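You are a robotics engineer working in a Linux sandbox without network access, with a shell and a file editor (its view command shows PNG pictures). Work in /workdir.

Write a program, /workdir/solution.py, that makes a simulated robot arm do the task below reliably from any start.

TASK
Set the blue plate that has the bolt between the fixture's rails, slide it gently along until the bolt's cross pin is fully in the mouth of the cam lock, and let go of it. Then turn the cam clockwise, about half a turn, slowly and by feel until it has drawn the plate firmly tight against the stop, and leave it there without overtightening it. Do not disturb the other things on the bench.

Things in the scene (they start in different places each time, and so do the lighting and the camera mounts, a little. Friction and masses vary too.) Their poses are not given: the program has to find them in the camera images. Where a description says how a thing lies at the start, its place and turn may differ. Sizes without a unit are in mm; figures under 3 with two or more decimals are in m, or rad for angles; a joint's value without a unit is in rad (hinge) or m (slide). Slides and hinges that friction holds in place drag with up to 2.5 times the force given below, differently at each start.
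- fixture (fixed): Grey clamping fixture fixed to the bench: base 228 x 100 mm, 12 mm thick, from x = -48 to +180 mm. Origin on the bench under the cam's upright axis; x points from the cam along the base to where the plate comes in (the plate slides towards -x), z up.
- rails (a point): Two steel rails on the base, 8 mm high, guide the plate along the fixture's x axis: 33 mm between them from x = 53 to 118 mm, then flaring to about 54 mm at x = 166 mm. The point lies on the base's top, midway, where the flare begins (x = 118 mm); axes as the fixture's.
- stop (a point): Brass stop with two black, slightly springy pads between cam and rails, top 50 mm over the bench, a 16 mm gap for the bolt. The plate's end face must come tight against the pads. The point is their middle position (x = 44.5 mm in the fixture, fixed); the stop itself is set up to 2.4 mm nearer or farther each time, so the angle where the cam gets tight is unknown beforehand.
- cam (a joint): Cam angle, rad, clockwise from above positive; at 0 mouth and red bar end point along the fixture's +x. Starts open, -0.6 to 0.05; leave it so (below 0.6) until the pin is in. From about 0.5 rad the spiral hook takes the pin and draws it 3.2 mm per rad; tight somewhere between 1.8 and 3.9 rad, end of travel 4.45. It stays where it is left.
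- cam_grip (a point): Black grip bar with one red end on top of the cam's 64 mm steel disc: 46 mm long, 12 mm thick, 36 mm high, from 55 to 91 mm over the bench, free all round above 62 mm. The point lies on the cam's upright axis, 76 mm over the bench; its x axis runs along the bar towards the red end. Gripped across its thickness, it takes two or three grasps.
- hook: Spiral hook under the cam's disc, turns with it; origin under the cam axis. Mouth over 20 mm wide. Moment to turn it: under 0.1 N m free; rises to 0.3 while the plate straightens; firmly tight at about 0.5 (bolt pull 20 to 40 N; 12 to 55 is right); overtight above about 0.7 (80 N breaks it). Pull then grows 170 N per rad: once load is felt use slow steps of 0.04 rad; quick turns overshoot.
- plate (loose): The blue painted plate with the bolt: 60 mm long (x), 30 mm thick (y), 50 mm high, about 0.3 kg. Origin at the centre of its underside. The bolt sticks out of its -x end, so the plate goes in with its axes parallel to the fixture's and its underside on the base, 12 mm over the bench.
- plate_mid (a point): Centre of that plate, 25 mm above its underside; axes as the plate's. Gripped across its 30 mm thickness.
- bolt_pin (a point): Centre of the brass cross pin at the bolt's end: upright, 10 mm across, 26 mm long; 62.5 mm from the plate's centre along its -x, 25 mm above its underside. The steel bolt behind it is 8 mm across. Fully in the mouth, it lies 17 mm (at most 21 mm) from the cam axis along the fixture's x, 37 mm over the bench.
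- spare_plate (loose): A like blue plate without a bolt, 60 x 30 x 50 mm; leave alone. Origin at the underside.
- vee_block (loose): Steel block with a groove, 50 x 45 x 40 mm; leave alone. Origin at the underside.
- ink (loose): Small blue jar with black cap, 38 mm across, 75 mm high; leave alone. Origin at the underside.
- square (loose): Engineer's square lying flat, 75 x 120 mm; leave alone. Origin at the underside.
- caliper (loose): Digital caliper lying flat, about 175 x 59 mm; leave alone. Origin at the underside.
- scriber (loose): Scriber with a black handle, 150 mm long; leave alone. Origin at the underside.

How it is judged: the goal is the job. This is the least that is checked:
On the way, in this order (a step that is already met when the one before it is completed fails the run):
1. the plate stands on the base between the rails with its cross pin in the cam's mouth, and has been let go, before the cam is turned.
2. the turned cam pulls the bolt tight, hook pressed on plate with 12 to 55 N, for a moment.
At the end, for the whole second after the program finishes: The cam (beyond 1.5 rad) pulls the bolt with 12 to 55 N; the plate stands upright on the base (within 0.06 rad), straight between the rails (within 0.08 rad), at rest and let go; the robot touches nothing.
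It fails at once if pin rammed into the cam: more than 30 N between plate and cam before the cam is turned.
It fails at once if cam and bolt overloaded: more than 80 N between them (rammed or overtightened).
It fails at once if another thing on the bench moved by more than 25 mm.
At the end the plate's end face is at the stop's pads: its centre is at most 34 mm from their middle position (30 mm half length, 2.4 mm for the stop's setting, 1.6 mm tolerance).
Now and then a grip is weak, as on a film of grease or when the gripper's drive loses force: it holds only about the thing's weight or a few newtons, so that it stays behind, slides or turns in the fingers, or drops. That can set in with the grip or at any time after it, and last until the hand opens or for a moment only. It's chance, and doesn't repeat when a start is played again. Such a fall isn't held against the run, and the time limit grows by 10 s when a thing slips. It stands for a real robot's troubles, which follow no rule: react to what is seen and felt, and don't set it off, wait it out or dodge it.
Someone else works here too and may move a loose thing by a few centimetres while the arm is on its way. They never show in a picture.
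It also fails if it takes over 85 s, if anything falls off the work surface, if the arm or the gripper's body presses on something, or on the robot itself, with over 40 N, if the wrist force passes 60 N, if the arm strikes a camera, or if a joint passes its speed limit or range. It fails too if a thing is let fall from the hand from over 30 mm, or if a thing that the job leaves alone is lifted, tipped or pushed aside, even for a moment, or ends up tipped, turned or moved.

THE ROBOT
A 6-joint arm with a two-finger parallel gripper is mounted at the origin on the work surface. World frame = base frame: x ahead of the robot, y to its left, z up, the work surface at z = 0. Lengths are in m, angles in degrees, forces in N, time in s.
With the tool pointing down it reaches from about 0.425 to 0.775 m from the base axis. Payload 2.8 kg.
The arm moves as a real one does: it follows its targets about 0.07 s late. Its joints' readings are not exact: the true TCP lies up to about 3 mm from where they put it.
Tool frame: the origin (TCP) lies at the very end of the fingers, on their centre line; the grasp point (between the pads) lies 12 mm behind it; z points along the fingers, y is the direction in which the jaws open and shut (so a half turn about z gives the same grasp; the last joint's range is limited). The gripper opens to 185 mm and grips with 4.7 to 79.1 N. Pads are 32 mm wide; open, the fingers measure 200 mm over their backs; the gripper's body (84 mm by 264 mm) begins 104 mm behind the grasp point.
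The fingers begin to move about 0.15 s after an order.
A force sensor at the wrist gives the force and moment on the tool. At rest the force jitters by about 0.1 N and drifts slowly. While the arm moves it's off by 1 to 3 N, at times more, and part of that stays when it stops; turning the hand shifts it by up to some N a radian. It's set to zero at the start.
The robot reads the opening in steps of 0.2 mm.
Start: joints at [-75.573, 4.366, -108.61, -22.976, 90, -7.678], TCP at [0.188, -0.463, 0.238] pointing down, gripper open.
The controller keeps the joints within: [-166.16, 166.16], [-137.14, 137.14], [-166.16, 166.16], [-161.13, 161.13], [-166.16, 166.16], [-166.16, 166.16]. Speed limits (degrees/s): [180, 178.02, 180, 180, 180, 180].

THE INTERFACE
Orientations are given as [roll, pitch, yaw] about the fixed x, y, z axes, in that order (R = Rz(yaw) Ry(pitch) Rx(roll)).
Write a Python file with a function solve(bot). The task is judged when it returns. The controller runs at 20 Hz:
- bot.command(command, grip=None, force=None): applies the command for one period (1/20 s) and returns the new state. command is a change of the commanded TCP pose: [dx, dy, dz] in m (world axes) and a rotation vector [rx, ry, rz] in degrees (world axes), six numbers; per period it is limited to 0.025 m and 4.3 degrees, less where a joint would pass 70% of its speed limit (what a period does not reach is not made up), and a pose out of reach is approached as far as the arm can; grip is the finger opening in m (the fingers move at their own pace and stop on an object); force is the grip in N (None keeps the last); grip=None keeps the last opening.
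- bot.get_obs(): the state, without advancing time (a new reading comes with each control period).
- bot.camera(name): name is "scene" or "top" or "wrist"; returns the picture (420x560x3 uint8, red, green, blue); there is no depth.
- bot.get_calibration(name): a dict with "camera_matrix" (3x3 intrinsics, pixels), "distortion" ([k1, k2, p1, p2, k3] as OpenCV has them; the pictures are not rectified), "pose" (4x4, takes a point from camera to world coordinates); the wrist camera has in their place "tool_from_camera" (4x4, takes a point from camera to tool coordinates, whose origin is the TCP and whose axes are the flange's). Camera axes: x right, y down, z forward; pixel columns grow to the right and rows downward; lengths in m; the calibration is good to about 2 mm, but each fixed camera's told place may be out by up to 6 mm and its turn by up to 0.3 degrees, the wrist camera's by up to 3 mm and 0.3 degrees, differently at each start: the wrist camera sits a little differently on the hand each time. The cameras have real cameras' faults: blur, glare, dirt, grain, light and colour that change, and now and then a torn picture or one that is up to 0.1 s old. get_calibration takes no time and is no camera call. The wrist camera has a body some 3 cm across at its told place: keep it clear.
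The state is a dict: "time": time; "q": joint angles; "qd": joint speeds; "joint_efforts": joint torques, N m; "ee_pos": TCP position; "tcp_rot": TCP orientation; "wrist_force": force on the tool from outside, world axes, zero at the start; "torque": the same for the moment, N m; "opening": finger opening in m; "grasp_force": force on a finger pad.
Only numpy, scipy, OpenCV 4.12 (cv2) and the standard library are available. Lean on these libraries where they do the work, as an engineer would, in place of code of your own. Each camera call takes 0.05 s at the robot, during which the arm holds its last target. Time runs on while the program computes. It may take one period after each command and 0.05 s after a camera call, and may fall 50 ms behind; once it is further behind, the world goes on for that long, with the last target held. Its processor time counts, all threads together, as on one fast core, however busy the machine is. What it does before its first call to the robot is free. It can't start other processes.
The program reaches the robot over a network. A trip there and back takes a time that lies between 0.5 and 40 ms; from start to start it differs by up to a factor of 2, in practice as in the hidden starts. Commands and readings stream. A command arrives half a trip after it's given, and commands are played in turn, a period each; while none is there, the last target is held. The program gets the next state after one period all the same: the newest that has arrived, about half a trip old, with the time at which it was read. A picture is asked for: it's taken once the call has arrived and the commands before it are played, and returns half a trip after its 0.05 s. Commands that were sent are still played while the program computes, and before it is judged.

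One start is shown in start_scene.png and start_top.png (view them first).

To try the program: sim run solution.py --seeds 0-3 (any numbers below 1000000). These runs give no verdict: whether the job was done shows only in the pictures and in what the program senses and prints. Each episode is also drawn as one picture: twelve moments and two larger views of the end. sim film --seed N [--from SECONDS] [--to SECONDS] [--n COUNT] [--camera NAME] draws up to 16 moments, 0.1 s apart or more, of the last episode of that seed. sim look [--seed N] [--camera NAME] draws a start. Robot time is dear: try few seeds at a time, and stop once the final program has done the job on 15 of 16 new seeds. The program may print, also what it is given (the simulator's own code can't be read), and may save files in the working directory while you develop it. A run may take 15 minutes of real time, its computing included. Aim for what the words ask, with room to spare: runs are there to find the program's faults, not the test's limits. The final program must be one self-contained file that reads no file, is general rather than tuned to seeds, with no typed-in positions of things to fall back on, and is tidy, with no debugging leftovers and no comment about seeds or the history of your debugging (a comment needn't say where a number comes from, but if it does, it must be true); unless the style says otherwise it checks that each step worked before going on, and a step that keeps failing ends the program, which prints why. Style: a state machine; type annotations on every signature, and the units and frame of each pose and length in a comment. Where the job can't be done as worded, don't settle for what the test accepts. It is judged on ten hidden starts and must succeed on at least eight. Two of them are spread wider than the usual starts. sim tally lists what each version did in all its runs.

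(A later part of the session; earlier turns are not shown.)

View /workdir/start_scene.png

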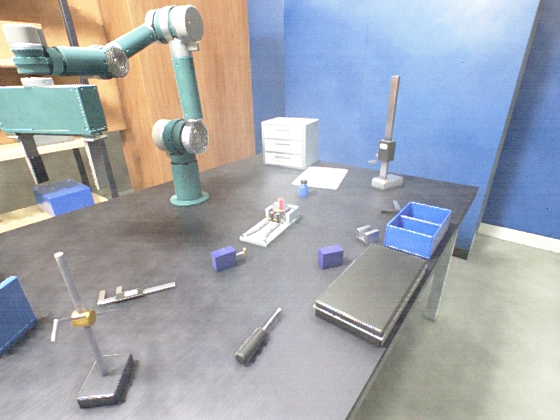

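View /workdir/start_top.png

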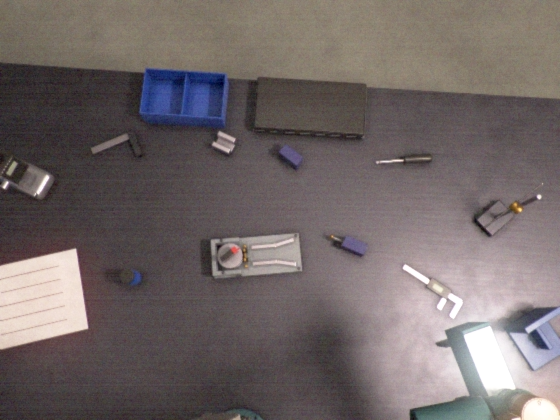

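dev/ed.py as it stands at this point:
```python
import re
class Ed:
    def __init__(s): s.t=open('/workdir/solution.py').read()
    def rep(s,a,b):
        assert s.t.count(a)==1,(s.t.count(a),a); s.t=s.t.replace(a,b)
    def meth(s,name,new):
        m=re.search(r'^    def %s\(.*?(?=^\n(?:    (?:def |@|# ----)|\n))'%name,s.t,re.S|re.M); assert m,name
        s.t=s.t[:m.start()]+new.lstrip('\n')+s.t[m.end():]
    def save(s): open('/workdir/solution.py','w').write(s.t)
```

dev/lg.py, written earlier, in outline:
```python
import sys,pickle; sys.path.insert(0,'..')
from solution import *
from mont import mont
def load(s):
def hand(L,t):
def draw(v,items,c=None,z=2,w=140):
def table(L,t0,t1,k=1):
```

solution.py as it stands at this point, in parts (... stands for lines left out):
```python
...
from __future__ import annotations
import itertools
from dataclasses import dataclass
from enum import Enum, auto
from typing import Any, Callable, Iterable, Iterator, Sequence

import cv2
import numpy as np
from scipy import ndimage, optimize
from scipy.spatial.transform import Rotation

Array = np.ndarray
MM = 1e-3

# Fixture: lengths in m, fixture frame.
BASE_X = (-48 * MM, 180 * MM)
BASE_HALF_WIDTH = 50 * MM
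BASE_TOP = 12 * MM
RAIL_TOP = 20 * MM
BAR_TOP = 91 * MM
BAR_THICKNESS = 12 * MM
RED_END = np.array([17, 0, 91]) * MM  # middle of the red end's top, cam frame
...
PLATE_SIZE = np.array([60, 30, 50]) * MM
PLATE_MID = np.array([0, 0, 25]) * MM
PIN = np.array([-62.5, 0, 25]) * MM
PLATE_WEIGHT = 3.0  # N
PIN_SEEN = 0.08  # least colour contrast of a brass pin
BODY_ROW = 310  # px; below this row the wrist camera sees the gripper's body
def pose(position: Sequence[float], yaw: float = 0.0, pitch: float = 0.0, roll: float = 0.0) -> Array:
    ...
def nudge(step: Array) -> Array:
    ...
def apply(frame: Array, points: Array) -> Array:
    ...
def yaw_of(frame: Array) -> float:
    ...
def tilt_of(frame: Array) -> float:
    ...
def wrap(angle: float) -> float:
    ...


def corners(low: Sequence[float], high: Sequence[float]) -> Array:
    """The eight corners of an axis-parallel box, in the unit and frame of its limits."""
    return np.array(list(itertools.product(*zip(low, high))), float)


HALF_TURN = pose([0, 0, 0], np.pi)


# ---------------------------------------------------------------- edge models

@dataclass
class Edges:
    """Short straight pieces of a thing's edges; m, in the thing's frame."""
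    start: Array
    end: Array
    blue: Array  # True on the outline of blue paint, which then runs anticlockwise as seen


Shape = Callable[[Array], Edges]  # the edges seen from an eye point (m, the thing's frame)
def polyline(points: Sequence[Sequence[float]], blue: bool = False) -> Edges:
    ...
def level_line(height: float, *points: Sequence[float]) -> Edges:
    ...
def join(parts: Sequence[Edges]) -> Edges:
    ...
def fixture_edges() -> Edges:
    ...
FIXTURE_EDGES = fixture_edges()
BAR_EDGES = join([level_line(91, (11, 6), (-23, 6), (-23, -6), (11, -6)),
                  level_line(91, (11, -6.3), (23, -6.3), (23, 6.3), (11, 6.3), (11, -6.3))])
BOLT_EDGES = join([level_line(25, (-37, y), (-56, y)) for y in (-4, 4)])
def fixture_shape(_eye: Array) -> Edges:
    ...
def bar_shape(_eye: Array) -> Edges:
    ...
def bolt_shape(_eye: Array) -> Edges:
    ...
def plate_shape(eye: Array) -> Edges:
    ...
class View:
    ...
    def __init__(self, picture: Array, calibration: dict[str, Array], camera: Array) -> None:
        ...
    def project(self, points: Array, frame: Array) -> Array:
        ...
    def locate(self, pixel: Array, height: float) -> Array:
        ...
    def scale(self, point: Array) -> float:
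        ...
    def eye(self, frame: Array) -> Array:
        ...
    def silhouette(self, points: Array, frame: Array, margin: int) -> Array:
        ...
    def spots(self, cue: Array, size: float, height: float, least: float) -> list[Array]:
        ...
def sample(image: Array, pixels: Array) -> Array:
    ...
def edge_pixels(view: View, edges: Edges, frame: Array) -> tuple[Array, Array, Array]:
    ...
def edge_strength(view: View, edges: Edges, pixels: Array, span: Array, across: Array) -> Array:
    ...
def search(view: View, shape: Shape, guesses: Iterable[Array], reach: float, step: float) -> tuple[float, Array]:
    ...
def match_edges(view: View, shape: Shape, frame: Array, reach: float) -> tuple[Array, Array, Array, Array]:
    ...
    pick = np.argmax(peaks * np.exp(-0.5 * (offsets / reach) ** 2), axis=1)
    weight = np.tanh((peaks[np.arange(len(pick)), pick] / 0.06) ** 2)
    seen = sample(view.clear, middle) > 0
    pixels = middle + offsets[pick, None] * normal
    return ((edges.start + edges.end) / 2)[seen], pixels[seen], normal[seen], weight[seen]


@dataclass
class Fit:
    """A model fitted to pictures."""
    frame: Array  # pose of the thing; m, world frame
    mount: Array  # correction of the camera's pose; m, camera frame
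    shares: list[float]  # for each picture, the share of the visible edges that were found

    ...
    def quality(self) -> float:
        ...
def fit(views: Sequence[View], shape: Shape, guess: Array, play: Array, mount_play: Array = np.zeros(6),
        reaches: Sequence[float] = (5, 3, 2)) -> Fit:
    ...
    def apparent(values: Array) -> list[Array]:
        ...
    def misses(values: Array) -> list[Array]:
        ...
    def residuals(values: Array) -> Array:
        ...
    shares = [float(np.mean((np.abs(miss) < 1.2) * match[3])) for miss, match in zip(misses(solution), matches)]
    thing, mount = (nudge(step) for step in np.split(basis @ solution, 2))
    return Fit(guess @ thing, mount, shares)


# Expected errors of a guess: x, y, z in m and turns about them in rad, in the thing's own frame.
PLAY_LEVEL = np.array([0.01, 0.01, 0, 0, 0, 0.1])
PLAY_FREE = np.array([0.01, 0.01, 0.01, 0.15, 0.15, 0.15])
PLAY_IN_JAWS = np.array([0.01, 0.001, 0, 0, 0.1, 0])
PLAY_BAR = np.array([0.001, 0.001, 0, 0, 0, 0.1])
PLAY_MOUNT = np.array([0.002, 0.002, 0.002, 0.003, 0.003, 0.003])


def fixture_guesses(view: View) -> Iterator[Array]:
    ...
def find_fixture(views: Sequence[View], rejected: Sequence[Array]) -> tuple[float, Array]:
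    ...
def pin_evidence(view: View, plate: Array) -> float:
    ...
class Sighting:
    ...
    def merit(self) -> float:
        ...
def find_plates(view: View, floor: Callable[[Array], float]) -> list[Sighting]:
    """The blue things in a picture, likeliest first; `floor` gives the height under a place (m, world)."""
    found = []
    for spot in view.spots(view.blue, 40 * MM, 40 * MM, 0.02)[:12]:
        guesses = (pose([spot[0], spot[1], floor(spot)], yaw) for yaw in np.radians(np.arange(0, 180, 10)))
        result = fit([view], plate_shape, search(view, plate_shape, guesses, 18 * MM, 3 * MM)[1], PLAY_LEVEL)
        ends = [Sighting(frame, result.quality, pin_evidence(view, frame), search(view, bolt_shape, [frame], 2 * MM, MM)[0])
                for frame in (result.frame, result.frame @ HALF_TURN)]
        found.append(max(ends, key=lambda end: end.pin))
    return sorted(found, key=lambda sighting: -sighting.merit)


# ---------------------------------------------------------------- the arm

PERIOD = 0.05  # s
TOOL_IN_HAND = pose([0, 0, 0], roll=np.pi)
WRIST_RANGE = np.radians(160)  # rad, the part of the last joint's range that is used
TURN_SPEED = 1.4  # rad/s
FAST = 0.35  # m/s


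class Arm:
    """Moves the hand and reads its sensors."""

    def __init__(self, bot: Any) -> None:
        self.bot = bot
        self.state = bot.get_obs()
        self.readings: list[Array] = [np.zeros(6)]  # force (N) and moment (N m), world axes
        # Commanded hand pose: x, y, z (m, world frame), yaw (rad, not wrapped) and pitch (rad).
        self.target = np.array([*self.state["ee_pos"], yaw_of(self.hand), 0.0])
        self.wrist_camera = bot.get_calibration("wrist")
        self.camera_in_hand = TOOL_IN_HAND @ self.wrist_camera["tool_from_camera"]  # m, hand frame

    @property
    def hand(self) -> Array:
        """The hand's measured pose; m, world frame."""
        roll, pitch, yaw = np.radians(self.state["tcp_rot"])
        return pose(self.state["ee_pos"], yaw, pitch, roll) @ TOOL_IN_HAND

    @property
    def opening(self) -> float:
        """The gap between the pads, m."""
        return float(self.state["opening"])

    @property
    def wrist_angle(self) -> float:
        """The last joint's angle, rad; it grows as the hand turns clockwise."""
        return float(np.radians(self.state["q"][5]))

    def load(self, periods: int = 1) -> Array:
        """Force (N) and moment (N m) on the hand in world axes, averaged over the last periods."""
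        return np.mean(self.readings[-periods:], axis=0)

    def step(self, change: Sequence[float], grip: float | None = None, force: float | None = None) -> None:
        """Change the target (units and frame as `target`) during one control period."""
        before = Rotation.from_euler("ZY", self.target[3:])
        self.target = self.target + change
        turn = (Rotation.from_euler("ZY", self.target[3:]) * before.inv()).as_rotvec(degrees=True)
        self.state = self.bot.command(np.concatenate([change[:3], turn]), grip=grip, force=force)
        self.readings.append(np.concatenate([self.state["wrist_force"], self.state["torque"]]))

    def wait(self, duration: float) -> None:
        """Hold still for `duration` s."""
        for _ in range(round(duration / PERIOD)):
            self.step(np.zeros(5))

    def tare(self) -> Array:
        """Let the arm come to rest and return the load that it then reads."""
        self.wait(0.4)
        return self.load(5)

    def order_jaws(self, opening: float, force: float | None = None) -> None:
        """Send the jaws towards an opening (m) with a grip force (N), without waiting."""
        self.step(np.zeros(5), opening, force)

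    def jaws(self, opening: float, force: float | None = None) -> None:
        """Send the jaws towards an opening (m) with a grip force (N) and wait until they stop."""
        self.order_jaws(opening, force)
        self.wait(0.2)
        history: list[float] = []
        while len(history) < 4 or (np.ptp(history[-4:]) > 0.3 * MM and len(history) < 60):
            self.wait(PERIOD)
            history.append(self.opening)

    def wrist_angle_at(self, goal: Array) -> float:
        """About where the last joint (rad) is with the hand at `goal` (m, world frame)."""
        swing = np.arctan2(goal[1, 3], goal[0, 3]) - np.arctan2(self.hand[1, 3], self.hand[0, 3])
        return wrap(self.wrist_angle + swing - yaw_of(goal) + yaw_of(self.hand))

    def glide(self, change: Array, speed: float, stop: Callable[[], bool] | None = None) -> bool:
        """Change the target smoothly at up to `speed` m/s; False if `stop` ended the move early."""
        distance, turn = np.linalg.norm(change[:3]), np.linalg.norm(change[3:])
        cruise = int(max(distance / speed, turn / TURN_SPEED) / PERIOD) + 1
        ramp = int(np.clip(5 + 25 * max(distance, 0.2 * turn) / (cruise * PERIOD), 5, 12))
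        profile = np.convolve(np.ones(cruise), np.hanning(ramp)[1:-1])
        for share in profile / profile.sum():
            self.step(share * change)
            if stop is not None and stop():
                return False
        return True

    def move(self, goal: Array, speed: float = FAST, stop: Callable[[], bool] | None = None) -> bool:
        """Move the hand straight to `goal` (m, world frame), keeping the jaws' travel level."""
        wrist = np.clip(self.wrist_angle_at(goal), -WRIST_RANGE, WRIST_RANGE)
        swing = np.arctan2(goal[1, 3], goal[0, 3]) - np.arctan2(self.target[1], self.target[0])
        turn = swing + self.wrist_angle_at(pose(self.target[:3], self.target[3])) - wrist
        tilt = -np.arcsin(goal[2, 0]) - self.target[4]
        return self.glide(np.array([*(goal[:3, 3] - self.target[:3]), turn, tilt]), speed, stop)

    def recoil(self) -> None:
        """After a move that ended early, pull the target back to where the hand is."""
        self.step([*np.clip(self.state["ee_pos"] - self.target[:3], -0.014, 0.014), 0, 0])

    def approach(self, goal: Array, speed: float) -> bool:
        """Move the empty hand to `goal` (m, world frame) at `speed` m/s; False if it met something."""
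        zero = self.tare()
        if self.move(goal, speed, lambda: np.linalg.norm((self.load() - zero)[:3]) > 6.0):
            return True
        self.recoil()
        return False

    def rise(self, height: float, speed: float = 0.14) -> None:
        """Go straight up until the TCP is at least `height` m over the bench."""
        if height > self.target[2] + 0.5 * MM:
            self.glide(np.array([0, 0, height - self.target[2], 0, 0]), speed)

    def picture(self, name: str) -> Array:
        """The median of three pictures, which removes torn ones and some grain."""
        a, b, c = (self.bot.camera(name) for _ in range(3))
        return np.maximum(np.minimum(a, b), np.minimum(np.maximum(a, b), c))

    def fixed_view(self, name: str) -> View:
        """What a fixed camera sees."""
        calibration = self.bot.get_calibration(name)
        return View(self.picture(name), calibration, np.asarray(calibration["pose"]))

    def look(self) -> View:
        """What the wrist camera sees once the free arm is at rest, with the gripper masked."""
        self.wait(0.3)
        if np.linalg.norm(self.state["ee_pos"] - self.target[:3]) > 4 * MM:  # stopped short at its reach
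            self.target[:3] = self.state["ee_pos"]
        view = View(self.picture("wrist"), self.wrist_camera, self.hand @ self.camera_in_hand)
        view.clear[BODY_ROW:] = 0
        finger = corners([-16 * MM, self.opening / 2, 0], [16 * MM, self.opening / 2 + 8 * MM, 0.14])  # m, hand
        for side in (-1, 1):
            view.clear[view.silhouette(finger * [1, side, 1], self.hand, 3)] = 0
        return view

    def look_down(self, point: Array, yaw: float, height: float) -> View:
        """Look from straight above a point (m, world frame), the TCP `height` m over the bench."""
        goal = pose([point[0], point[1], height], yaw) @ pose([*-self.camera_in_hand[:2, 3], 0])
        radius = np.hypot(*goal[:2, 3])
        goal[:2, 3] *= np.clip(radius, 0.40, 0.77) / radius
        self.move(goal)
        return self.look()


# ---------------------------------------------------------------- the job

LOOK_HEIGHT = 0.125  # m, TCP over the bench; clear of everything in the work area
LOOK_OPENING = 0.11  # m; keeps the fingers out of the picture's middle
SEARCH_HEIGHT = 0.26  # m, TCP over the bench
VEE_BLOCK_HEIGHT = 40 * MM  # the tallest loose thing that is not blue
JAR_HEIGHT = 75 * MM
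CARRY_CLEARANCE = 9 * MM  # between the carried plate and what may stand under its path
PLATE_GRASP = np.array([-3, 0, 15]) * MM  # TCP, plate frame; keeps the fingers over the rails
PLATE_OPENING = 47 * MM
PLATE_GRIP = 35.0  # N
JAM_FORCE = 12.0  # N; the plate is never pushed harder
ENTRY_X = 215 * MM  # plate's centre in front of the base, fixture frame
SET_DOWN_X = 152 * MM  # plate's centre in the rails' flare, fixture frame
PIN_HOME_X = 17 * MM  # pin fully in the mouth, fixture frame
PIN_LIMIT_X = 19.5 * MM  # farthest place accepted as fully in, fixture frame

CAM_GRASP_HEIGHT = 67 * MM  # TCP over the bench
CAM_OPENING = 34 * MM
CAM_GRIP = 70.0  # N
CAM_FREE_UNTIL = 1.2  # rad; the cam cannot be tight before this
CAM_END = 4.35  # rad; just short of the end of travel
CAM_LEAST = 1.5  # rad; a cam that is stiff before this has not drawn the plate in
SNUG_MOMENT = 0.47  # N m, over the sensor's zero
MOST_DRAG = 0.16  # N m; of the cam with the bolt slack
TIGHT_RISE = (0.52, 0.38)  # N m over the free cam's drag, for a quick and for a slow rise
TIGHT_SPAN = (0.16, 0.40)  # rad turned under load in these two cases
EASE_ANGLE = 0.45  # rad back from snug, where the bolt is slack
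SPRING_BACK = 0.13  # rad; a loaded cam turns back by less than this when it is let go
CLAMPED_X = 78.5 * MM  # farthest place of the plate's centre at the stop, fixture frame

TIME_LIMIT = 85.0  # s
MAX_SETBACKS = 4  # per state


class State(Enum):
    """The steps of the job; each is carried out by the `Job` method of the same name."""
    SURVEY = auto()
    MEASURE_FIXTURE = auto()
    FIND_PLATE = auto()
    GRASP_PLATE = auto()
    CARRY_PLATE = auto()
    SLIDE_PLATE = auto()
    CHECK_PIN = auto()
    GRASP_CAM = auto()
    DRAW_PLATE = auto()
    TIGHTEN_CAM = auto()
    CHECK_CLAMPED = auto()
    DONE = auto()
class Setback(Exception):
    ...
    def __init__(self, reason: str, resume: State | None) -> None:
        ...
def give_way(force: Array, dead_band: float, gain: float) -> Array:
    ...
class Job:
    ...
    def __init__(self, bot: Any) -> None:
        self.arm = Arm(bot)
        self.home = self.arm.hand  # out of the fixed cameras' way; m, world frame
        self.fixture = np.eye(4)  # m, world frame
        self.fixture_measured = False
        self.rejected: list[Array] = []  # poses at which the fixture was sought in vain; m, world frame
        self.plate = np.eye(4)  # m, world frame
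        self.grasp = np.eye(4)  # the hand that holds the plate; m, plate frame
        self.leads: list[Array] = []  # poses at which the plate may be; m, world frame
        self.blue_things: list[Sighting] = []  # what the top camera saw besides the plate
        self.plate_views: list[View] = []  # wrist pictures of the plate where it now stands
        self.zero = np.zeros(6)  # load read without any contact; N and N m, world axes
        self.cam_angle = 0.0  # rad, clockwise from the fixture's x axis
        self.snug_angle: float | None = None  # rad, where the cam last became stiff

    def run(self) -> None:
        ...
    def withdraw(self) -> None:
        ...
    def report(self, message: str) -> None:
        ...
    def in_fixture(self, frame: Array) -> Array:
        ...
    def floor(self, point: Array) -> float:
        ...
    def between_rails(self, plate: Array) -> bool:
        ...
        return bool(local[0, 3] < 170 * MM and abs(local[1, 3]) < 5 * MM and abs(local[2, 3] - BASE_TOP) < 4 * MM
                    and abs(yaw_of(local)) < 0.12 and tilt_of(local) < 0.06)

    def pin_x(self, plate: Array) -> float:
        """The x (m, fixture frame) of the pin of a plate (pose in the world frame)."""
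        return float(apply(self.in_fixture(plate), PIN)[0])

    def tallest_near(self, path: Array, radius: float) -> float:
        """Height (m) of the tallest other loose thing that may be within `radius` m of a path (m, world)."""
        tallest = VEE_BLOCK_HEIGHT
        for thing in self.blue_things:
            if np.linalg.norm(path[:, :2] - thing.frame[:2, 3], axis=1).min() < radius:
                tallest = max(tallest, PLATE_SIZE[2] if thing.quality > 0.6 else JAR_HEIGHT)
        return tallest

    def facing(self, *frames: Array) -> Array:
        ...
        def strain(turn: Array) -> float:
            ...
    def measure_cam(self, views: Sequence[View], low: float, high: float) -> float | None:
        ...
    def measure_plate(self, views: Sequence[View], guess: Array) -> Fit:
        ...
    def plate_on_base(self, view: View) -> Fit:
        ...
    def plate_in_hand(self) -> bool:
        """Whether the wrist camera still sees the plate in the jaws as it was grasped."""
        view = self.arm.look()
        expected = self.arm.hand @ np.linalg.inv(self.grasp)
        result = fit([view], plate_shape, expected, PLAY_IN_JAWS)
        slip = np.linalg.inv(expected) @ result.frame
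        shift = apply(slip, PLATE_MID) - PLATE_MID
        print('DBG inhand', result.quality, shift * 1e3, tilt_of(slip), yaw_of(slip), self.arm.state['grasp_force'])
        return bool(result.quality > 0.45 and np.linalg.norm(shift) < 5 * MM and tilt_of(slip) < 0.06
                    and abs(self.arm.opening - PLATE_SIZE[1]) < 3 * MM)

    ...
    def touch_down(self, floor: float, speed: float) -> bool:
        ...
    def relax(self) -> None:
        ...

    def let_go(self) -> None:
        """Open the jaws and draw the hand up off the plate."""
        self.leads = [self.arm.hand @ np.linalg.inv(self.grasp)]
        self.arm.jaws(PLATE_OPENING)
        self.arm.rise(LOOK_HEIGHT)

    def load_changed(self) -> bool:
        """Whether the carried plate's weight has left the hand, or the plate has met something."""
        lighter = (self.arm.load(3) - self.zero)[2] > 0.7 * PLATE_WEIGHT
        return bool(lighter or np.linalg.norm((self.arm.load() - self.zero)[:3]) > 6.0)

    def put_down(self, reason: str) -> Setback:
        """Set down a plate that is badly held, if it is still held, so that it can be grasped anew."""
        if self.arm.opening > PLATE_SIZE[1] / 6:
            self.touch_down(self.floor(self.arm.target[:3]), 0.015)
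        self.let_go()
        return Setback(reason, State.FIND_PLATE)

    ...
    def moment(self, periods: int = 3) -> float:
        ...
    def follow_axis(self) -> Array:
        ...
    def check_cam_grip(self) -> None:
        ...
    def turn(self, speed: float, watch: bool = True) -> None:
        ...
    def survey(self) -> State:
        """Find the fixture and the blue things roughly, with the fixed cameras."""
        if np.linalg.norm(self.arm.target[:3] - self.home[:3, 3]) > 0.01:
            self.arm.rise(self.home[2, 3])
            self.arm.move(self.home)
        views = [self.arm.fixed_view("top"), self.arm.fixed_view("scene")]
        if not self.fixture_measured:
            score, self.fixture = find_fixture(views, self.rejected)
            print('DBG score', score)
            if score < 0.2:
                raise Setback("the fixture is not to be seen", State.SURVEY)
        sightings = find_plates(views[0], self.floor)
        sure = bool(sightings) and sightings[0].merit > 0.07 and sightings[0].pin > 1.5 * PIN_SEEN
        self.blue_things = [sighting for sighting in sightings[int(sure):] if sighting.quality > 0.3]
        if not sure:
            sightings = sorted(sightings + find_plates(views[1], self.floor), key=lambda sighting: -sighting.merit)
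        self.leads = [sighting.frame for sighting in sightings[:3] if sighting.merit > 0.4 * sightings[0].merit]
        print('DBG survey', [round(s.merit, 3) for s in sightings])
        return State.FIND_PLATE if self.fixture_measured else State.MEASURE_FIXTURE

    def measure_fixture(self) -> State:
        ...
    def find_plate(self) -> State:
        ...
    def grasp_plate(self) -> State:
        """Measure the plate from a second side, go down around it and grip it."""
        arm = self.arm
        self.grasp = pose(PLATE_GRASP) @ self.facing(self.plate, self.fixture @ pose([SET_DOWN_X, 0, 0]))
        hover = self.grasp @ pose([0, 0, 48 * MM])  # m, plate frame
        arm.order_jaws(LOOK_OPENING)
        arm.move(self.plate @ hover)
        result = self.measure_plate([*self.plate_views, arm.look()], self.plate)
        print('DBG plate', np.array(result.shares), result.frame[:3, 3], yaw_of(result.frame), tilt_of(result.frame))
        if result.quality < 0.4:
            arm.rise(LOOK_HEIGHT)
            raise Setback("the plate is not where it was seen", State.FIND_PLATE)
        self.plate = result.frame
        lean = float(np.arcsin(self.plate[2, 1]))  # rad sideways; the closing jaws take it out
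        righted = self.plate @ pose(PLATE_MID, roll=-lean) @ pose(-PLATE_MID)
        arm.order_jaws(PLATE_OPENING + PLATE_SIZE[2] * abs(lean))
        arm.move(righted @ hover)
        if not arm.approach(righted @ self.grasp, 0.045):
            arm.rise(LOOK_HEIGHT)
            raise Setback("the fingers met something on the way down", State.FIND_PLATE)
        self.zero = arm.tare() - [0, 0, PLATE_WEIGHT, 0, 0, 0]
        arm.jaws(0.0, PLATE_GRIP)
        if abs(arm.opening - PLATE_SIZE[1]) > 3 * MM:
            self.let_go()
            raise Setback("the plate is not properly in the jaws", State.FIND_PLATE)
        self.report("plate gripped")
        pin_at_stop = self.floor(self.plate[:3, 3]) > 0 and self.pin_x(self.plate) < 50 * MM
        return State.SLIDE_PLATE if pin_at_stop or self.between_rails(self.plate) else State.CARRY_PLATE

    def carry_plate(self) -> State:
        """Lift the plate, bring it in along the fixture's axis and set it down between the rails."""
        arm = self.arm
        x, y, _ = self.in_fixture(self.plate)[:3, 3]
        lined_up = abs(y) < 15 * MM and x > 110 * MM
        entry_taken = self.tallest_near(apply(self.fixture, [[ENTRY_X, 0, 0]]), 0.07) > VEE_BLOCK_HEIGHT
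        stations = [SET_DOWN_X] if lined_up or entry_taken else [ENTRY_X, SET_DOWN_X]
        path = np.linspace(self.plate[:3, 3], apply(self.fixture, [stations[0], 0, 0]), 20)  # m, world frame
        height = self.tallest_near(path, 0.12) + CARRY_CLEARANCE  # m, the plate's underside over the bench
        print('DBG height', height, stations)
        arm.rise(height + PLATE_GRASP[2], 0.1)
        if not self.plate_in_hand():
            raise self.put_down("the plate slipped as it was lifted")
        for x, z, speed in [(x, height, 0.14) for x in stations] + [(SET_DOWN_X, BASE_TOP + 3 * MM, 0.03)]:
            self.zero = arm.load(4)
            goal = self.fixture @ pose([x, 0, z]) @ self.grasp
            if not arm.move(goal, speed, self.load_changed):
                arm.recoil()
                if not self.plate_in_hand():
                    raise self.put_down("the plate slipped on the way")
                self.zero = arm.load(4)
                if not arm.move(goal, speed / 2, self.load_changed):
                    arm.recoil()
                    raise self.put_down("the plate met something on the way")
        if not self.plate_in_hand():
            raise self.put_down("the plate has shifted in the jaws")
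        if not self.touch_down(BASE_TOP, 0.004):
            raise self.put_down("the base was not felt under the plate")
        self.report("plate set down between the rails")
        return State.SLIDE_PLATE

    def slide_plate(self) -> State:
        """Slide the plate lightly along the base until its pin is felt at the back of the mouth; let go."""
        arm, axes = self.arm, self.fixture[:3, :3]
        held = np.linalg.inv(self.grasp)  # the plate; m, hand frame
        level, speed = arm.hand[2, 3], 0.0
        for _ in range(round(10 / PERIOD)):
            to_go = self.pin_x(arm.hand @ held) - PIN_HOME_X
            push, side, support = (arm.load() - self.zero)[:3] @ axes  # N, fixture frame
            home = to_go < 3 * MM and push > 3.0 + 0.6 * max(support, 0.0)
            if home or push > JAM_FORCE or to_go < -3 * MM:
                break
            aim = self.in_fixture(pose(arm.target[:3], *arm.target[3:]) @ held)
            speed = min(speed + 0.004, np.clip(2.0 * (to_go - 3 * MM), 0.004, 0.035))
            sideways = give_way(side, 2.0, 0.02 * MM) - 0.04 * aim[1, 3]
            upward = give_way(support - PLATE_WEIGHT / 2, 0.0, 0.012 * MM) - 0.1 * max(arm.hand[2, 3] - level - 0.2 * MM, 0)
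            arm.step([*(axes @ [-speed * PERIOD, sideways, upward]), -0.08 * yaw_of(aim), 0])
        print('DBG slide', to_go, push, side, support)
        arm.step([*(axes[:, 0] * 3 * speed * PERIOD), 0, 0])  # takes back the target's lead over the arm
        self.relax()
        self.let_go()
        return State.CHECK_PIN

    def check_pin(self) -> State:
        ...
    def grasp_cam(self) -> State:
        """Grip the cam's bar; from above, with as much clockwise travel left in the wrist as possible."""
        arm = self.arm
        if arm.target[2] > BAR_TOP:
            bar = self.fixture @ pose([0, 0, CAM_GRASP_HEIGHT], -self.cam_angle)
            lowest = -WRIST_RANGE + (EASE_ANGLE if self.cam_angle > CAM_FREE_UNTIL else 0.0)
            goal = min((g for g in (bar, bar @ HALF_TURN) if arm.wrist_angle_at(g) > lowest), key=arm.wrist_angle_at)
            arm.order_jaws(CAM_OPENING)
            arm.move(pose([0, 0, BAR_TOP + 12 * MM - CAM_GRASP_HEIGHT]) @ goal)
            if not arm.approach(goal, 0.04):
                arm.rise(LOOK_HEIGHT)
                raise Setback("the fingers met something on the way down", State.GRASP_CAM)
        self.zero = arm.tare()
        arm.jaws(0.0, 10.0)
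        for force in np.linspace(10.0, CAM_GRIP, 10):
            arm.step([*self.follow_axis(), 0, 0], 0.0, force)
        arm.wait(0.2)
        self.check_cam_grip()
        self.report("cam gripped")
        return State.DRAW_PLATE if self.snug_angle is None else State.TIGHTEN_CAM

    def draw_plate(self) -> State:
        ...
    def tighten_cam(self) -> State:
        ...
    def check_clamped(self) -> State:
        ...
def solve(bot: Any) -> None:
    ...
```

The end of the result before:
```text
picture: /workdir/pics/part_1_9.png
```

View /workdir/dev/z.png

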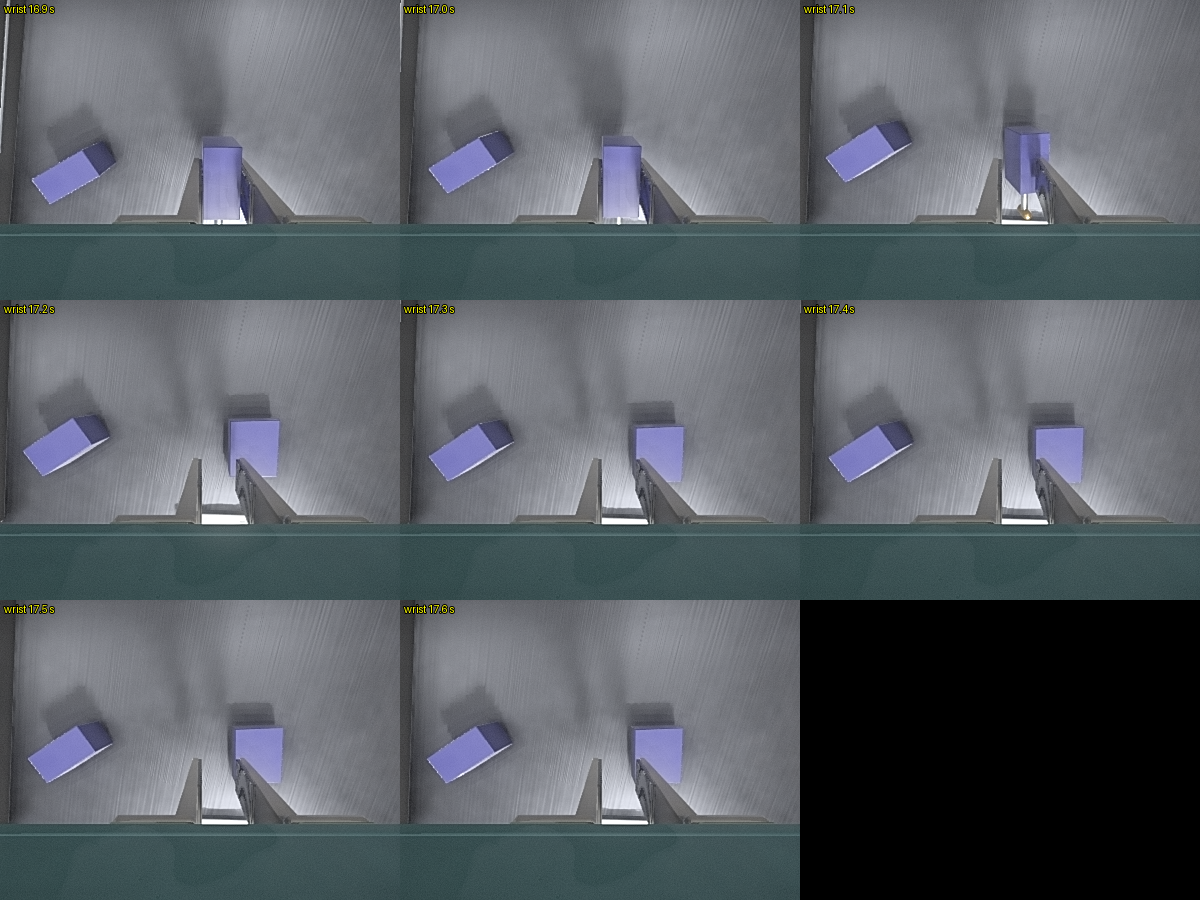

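```bash
cd /workdir/dev; python3 - <<'E'
from ed import *
e=Ed()
e.rep('''@dataclass
class Sighting:''','''def paint_evidence(view: View, plate: Array) -> float:
    """How much bluer the picture is inside a plate at `plate` (world frame) than just around it."""
    inside, near, far = (view.silhouette(PLATE_CORNERS, plate, margin) & (view.clear > 0) for margin in (0, 3, 7))
    if not inside.any() or not (far & ~near).any():
        return 0.0
    return float(np.percentile(view.blue[inside], 60) - np.percentile(view.blue[far & ~near], 60))


def find_clutter(view: View, fixture: Array, plate: Array) -> Array:
    """Places (m, world frame) of bright things other than the fixture and the plate (world poses)."""
    smooth = cv2.GaussianBlur(view.grey, (0, 0), 1.0)
    bright = cv2.morphologyEx(smooth, cv2.MORPH_TOPHAT, np.ones((11, 11))) > 0.2
    bright &= ~view.silhouette(FIXTURE_CORNERS, fixture, 4) & ~view.silhouette(np.vstack([PLATE_CORNERS, PIN]), plate, 6)
    rows, columns = np.nonzero(ndimage.binary_opening(bright, np.ones((2, 2)))[::2, ::2])
    return np.array([view.locate(2 * pixel, RAIL_TOP) for pixel in np.c_[columns, rows]]).reshape(-1, 3)


@dataclass
class Sighting:''')
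e.rep("HALF_TURN = pose([0, 0, 0], np.pi)\n","""HALF_TURN = pose([0, 0, 0], np.pi)
PLATE_CORNERS = corners(PLATE_MID - PLATE_SIZE / 2, PLATE_MID + PLATE_SIZE / 2)  # m, plate frame
FIXTURE_CORNERS = corners([BASE_X[0], -BASE_HALF_WIDTH, 0], [BASE_X[1], BASE_HALF_WIDTH, 0.05])  # m, fixture frame
""")
e.rep('''        ends = [Sighting(''','''        if paint_evidence(view, result.frame) < 0.05:
            continue
        ends = [Sighting(''')
e.rep('''

# ---------------------------------------------------------------- the arm''','''

def lies_on_side(views: Sequence[View], upright: Fit) -> bool:
    """Whether a plate lying on its side matches the pictures better than the fitted upright one."""
    middle = apply(upright.frame, [0, 0, PLATE_SIZE[1] / 2])  # m, world frame
    guesses = (pose(middle, yaw_of(upright.frame) + turn, roll=np.pi / 2) @ pose(-PLATE_MID)
               for turn in np.radians(np.arange(0, 180, 10)))
    rough = search(views[-1], plate_shape, guesses, 18 * MM, 3 * MM)[1]
    return fit(views, plate_shape, rough, PLAY_ON_SIDE).quality > upright.quality + 0.1


# ---------------------------------------------------------------- the arm''')
e.rep("PLAY_FREE = ","PLAY_ON_SIDE = np.array([0.01, 0, 0.01, 0, 0.1, 0])\nPLAY_FREE = ")
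e.rep('''        if result.quality < 0.4:
            arm.rise(LOOK_HEIGHT)''','''        if tilt_of(result.frame) > 0.7 or (result.quality < 0.75 and lies_on_side(self.plate_views, result)):
            raise Setback("the plate has fallen over, and this program cannot stand it up", None)
        if result.quality < 0.4:
            arm.rise(LOOK_HEIGHT)''')
e.rep(".quality > upright.quality + 0.1",".quality > max(upright.quality + 0.1, 0.6)")
e.rep("        result = self.measure_plate([*self.plate_views, arm.look()], self.plate)\n","        self.plate_views.append(arm.look())\n        result = self.measure_plate(self.plate_views, self.plate)\n")
e.meth('tallest_near','''
    def carry_height(self, start: Array, end: Array) -> float:
        """Least safe height (m over the bench) of the plate's underside between two poses (m, world frame)."""
        middle = [-19 * MM, 0, 0]  # of plate and bolt together; m, plate frame
        path = spatial.KDTree(np.linspace(apply(start, middle), apply(end, middle), 30)[:, :2])
        heights = [PLATE_SIZE[2] if thing.quality > 0.55 else JAR_HEIGHT
                   for thing in self.blue_things if path.query(thing.frame[:2, 3])[0] < 0.11]
        if (path.query(self.clutter[:, :2])[0] < 0.075).any():
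            heights.append(VEE_BLOCK_HEIGHT)
        return max([CARRY_LOW] + [height + CARRY_CLEARANCE for height in heights])
''')
e.rep("CARRY_CLEARANCE = 9","CARRY_LOW = 26 * MM  # plate's underside over the bench: clears the rails, and a fall ends between the jaws\nCARRY_CLEARANCE = 10")
e.rep('''        entry_taken = self.tallest_near(apply(self.fixture, [[ENTRY_X, 0, 0]]), 0.07) > VEE_BLOCK_HEIGHT
''','''        entry_taken = any(np.linalg.norm(self.in_fixture(thing.frame)[:2, 3] - [ENTRY_X, 0]) < 0.07
                          for thing in self.blue_things)
''')
e.rep('''        path = np.linspace(self.plate[:3, 3], apply(self.fixture, [stations[0], 0, 0]), 20)  # m, world frame
        height = self.tallest_near(path, 0.12) + CARRY_CLEARANCE  # m, the plate's underside over the bench
''','''        height = self.carry_height(self.plate, self.fixture @ pose([stations[0], 0, 0]))
''')
e.rep('''        if not sure:
            sightings = sorted(sightings + find_plates(views[1], self.floor), key=lambda sighting: -sighting.merit)
''','''        if not sure:
            sightings = sightings[:2] + find_plates(views[1], self.floor)[:1]
        if not sightings:
            raise Setback("no blue plate is to be seen", State.SURVEY)
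''')
e.rep("self.leads = [sighting.frame for sighting in sightings[:3] if sighting.merit > 0.4 * sightings[0].merit]","self.leads = [sighting.frame for sighting in sightings[:3] if sighting.merit > 0.4 * sightings[0].merit]\n        seen_fixture = search(views[0], fixture_shape, [self.fixture], 20 * MM, 2 * MM)[1]\n        self.clutter = find_clutter(views[0], seen_fixture, sightings[0].frame)")
e.rep("sightings[0].merit > 0.07 and","sightings[0].merit > 0.05 and")
e.rep("        self.plate_views: list","        self.clutter = np.zeros((0, 3))  # places of the things that are not blue; m, world frame\n        self.plate_views: list")
e.rep("import ndimage, optimize","import ndimage, optimize, spatial")
e.rep("[-3, 0, 15]","[-3, 0, 14]")
e.rep("pose([0, 0, 48 * MM])","pose([0, 0, 46 * MM])")
e.rep("righted @ self.grasp, 0.045","righted @ self.grasp, 0.035")
e.rep("arm.approach(goal, 0.04)","arm.approach(goal, 0.035)")
e.rep("np.clip(2.0 * (to_go - 3 * MM), 0.004, 0.035)","np.clip(2.5 * (to_go - 2 * MM), 0.004, 0.035)")
e.meth('load_changed','''
    def carry_disturbed(self) -> bool:
        """Whether the grip has gone weak, the plate's weight has left the hand, or it has met something."""
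        weak = self.arm.state["grasp_force"] < PLATE_GRIP / 2
        lighter = (self.arm.load(3) - self.zero)[2] > 0.7 * PLATE_WEIGHT
        return bool(weak or lighter or np.linalg.norm((self.arm.load() - self.zero)[:3]) > 6.0)
''')
e.t=e.t.replace("self.load_changed","self.carry_disturbed")
e.rep('''        """Whether the wrist camera still sees the plate in the jaws as it was grasped."""
''','''        """Whether the plate is firmly held, and the wrist camera sees it as it was grasped."""
        if self.arm.state["grasp_force"] < PLATE_GRIP / 2 or abs(self.arm.opening - PLATE_SIZE[1]) > 3 * MM:
            return False
''')
e.rep('''tilt_of(slip) < 0.06
                    and abs(self.arm.opening - PLATE_SIZE[1]) < 3 * MM)''','''tilt_of(slip) < 0.065)''')
e.rep("(x, height, 0.14)","(x, height, 0.12)")
e.save()
E
cat > t5.py <<'E'
from lg import *
import glob,time
cv2.setNumThreads(1)
L=load(12); c=dict(L['views'][0][3]); O=[]
for p in sorted(glob.glob('tops/*')):
    v=View(cv2.imread(p)[...,::-1].copy(),c,c['pose']); sc,f=find_fixture([v],[]); P=find_plates(v,lambda p:0.); t=time.process_time()
    j=Job.__new__(Job); j.blue_things=[x for x in P[1:] if x.quality>.3]; j.clutter=find_clutter(v,f,P[0].frame); h=j.carry_height(P[0].frame,f@pose([.215,0,0]))
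    print(p,'%.0f'%(h*1e3),[(round(x.merit,2),round(x.quality,2),round(paint_evidence(v,x.frame),2)) for x in P[:3]],'%.2f'%(time.process_time()-t))
    im=draw(v,[(plate_shape,x.frame) for x in j.blue_things],z=1)
    for q in v.project(j.clutter,np.eye(4)): cv2.circle(im,tuple(map(int,q)),1,(255,0,0))
    im=im[110:320,140:400].copy(); cv2.putText(im,'%.0f'%(h*1e3),(5,200),0,.6,(255,255,0)); O.append(im)
mont(O,7,'m.png')
for s in (0,2,116,120):
    L=load(s)
    for v in L['V']:
        if v.n=='FIND_PLATE': print(s,[(round(x.quality,2),round(x.pin,2),round(x.shank,2),round(paint_evidence(v,x.frame),2)) for x in find_plates(v,lambda p:0.)])
E
OMP_NUM_THREADS=1 python3 t5.py
```

View /workdir/dev/m.png

```text
tops/100.png 60 [(0.22, 0.8, 0.41), (0.02, 0.72, 0.4), (0.01, 0.54, 0.15)] 0.02
tops/101.png 60 [(0.26, 0.9, 0.32), (0.01, 0.88, 0.3)] 0.02
tops/102.png 26 [(0.21, 0.85, 0.24), (0.01, 0.56, 0.21), (0.01, 0.87, 0.29)] 0.02
tops/103.png 26 [(0.14, 0.68, 0.28), (0.01, 0.83, 0.31), (0.0, 0.3, 0.11)] 0.02
tops/104.png 26 [(0.21, 0.79, 0.27), (0.01, 0.88, 0.25), (0.01, 0.61, 0.14)] 0.02
tops/105.png 26 [(0.17, 0.77, 0.33), (0.04, 0.47, 0.13), (0.01, 0.86, 0.28)] 0.01
tops/106.png 60 [(0.21, 0.8, 0.35), (0.01, 0.8, 0.33)] 0.02
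tops/107.png 60 [(0.21, 0.78, 0.31), (0.02, 0.63, 0.26), (0.01, 0.79, 0.29)] 0.02
tops/108.png 60 [(0.16, 0.7, 0.27), (0.01, 0.83, 0.14), (0.01, 0.47, 0.1)] 0.01
tops/109.png 60 [(0.2, 0.89, 0.23), (0.06, 0.87, 0.27), (0.01, 0.52, 0.19)] 0.02
tops/110.png 26 [(0.27, 0.89, 0.29), (0.02, 0.51, 0.08), (0.01, 0.5, 0.08)] 0.02
tops/111.png 26 [(0.16, 0.75, 0.34), (0.01, 0.58, 0.14), (0.01, 0.54, 0.14)] 0.02
tops/112.png 26 [(0.19, 0.76, 0.35), (0.02, 0.81, 0.27), (0.0, 0.58, 0.07)] 0.02
tops/113.png 26 [(0.16, 0.7, 0.31), (0.03, 0.66, 0.28), (0.01, 0.69, 0.34)] 0.02
tops/114.png 26 [(0.26, 0.88, 0.38), (0.01, 0.92, 0.34)] 0.01
tops/115.png 26 [(0.14, 0.69, 0.26), (0.04, 0.59, 0.06), (0.02, 0.84, 0.2)] 0.01
tops/116.png 60 [(0.05, 0.53, 0.11), (0.0, 0.7, 0.23), (0.0, 0.29, 0.07)] 0.01
tops/117.png 60 [(0.2, 0.81, 0.31), (0.01, 0.6, 0.1), (0.01, 0.48, 0.16)] 0.02
tops/118.png 26 [(0.12, 0.66, 0.29), (0.01, 0.71, 0.27), (0.0, 0.57, 0.09)] 0.01
tops/119.png 26 [(0.16, 0.71, 0.26), (0.01, 0.55, 0.07), (0.0, 0.71, 0.35)] 0.02
tops/120.png 60 [(0.07, 0.58, 0.2), (0.03, 0.65, 0.25), (0.02, 0.86, 0.32)] 0.02
tops/121.png 26 [(0.21, 0.78, 0.31), (0.05, 0.51, 0.11), (0.02, 0.54, 0.08)] 0.02
tops/122.png 26 [(0.26, 0.87, 0.34), (0.01, 0.87, 0.27), (0.0, 0.48, 0.06)] 0.02
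tops/123.png 50 [(0.13, 0.74, 0.27), (0.07, 0.54, 0.21), (0.03, 0.62, 0.21)] 0.02
tops/124.png 60 [(0.15, 0.79, 0.28), (0.01, 0.29, 0.09), (0.01, 0.78, 0.24)] 0.01
tops/125.png 26 [(0.1, 0.65, 0.23), (0.0, 0.76, 0.22)] 0.01
tops/126.png 60 [(0.15, 0.82, 0.22), (0.01, 0.56, 0.08), (0.01, 0.55, 0.09)] 0.02
tops/127.png 26 [(0.17, 0.82, 0.2), (0.01, 0.47, 0.16), (0.01, 0.87, 0.09)] 0.01
tops/128.png 60 [(0.12, 0.59, 0.27), (0.02, 0.54, 0.16), (0.01, 0.93, 0.23)] 0.02
tops/129.png 26 [(0.11, 0.7, 0.27), (0.01, 0.87, 0.28), (0.0, 0.54, 0.12)] 0.01
tops/130.png 26 [(0.2, 0.77, 0.39), (0.05, 0.63, 0.23), (0.01, 0.91, 0.37)] 0.02
tops/131.png 26 [(0.23, 0.83, 0.33), (0.05, 0.61, 0.09), (0.01, 0.79, 0.34)] 0.02
tops/132.png 26 [(0.24, 0.86, 0.33), (0.01, 0.91, 0.33), (0.01, 0.67, 0.05)] 0.01
tops/133.png 60 [(0.22, 0.8, 0.35), (0.01, 0.84, 0.34), (0.0, 0.54, 0.07)] 0.02
tops/134.png 26 [(0.18, 0.85, 0.27), (0.04, 0.65, 0.15), (0.02, 0.83, 0.31)] 0.01
tops/135.png 26 [(0.15, 0.67, 0.38), (0.01, 0.49, 0.07), (0.01, 0.76, 0.36)] 0.02
tops/136.png 26 [(0.19, 0.75, 0.3), (0.0, 0.71, 0.33), (0.0, 0.41, 0.07)] 0.02
tops/137.png 26 [(0.18, 0.78, 0.3), (0.01, 0.84, 0.19), (0.01, 0.48, 0.06)] 0.02
tops/138.png 60 [(0.21, 0.77, 0.33), (0.04, 0.62, 0.2), (0.01, 0.94, 0.35)] 0.02
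tops/139.png 26 [(0.26, 0.87, 0.33), (0.04, 0.61, 0.21), (0.02, 0.85, 0.27)] 0.02
tops/9.png 26 [(0.19, 0.75, 0.32), (0.03, 0.62, 0.06), (0.02, 0.63, 0.16)] 0.02
0 [(0.81, 0.27, 0.9, 0.26)]
2 [(1.0, 0.25, 0.72, 0.28)]
116 [(0.4, 0.01, 0.06, 0.1)]
116 []
116 [(1.0, 0.26, 0.9, 0.35), (0.93, 0.0, 0.04, 0.36)]
116 [(0.69, 0.32, 0.76, 0.33), (0.4, 0.07, 0.33, 0.19), (0.29, 0.01, 0.03, 0.17)]
120 [(0.69, 0.29, 0.96, 0.13)]
```

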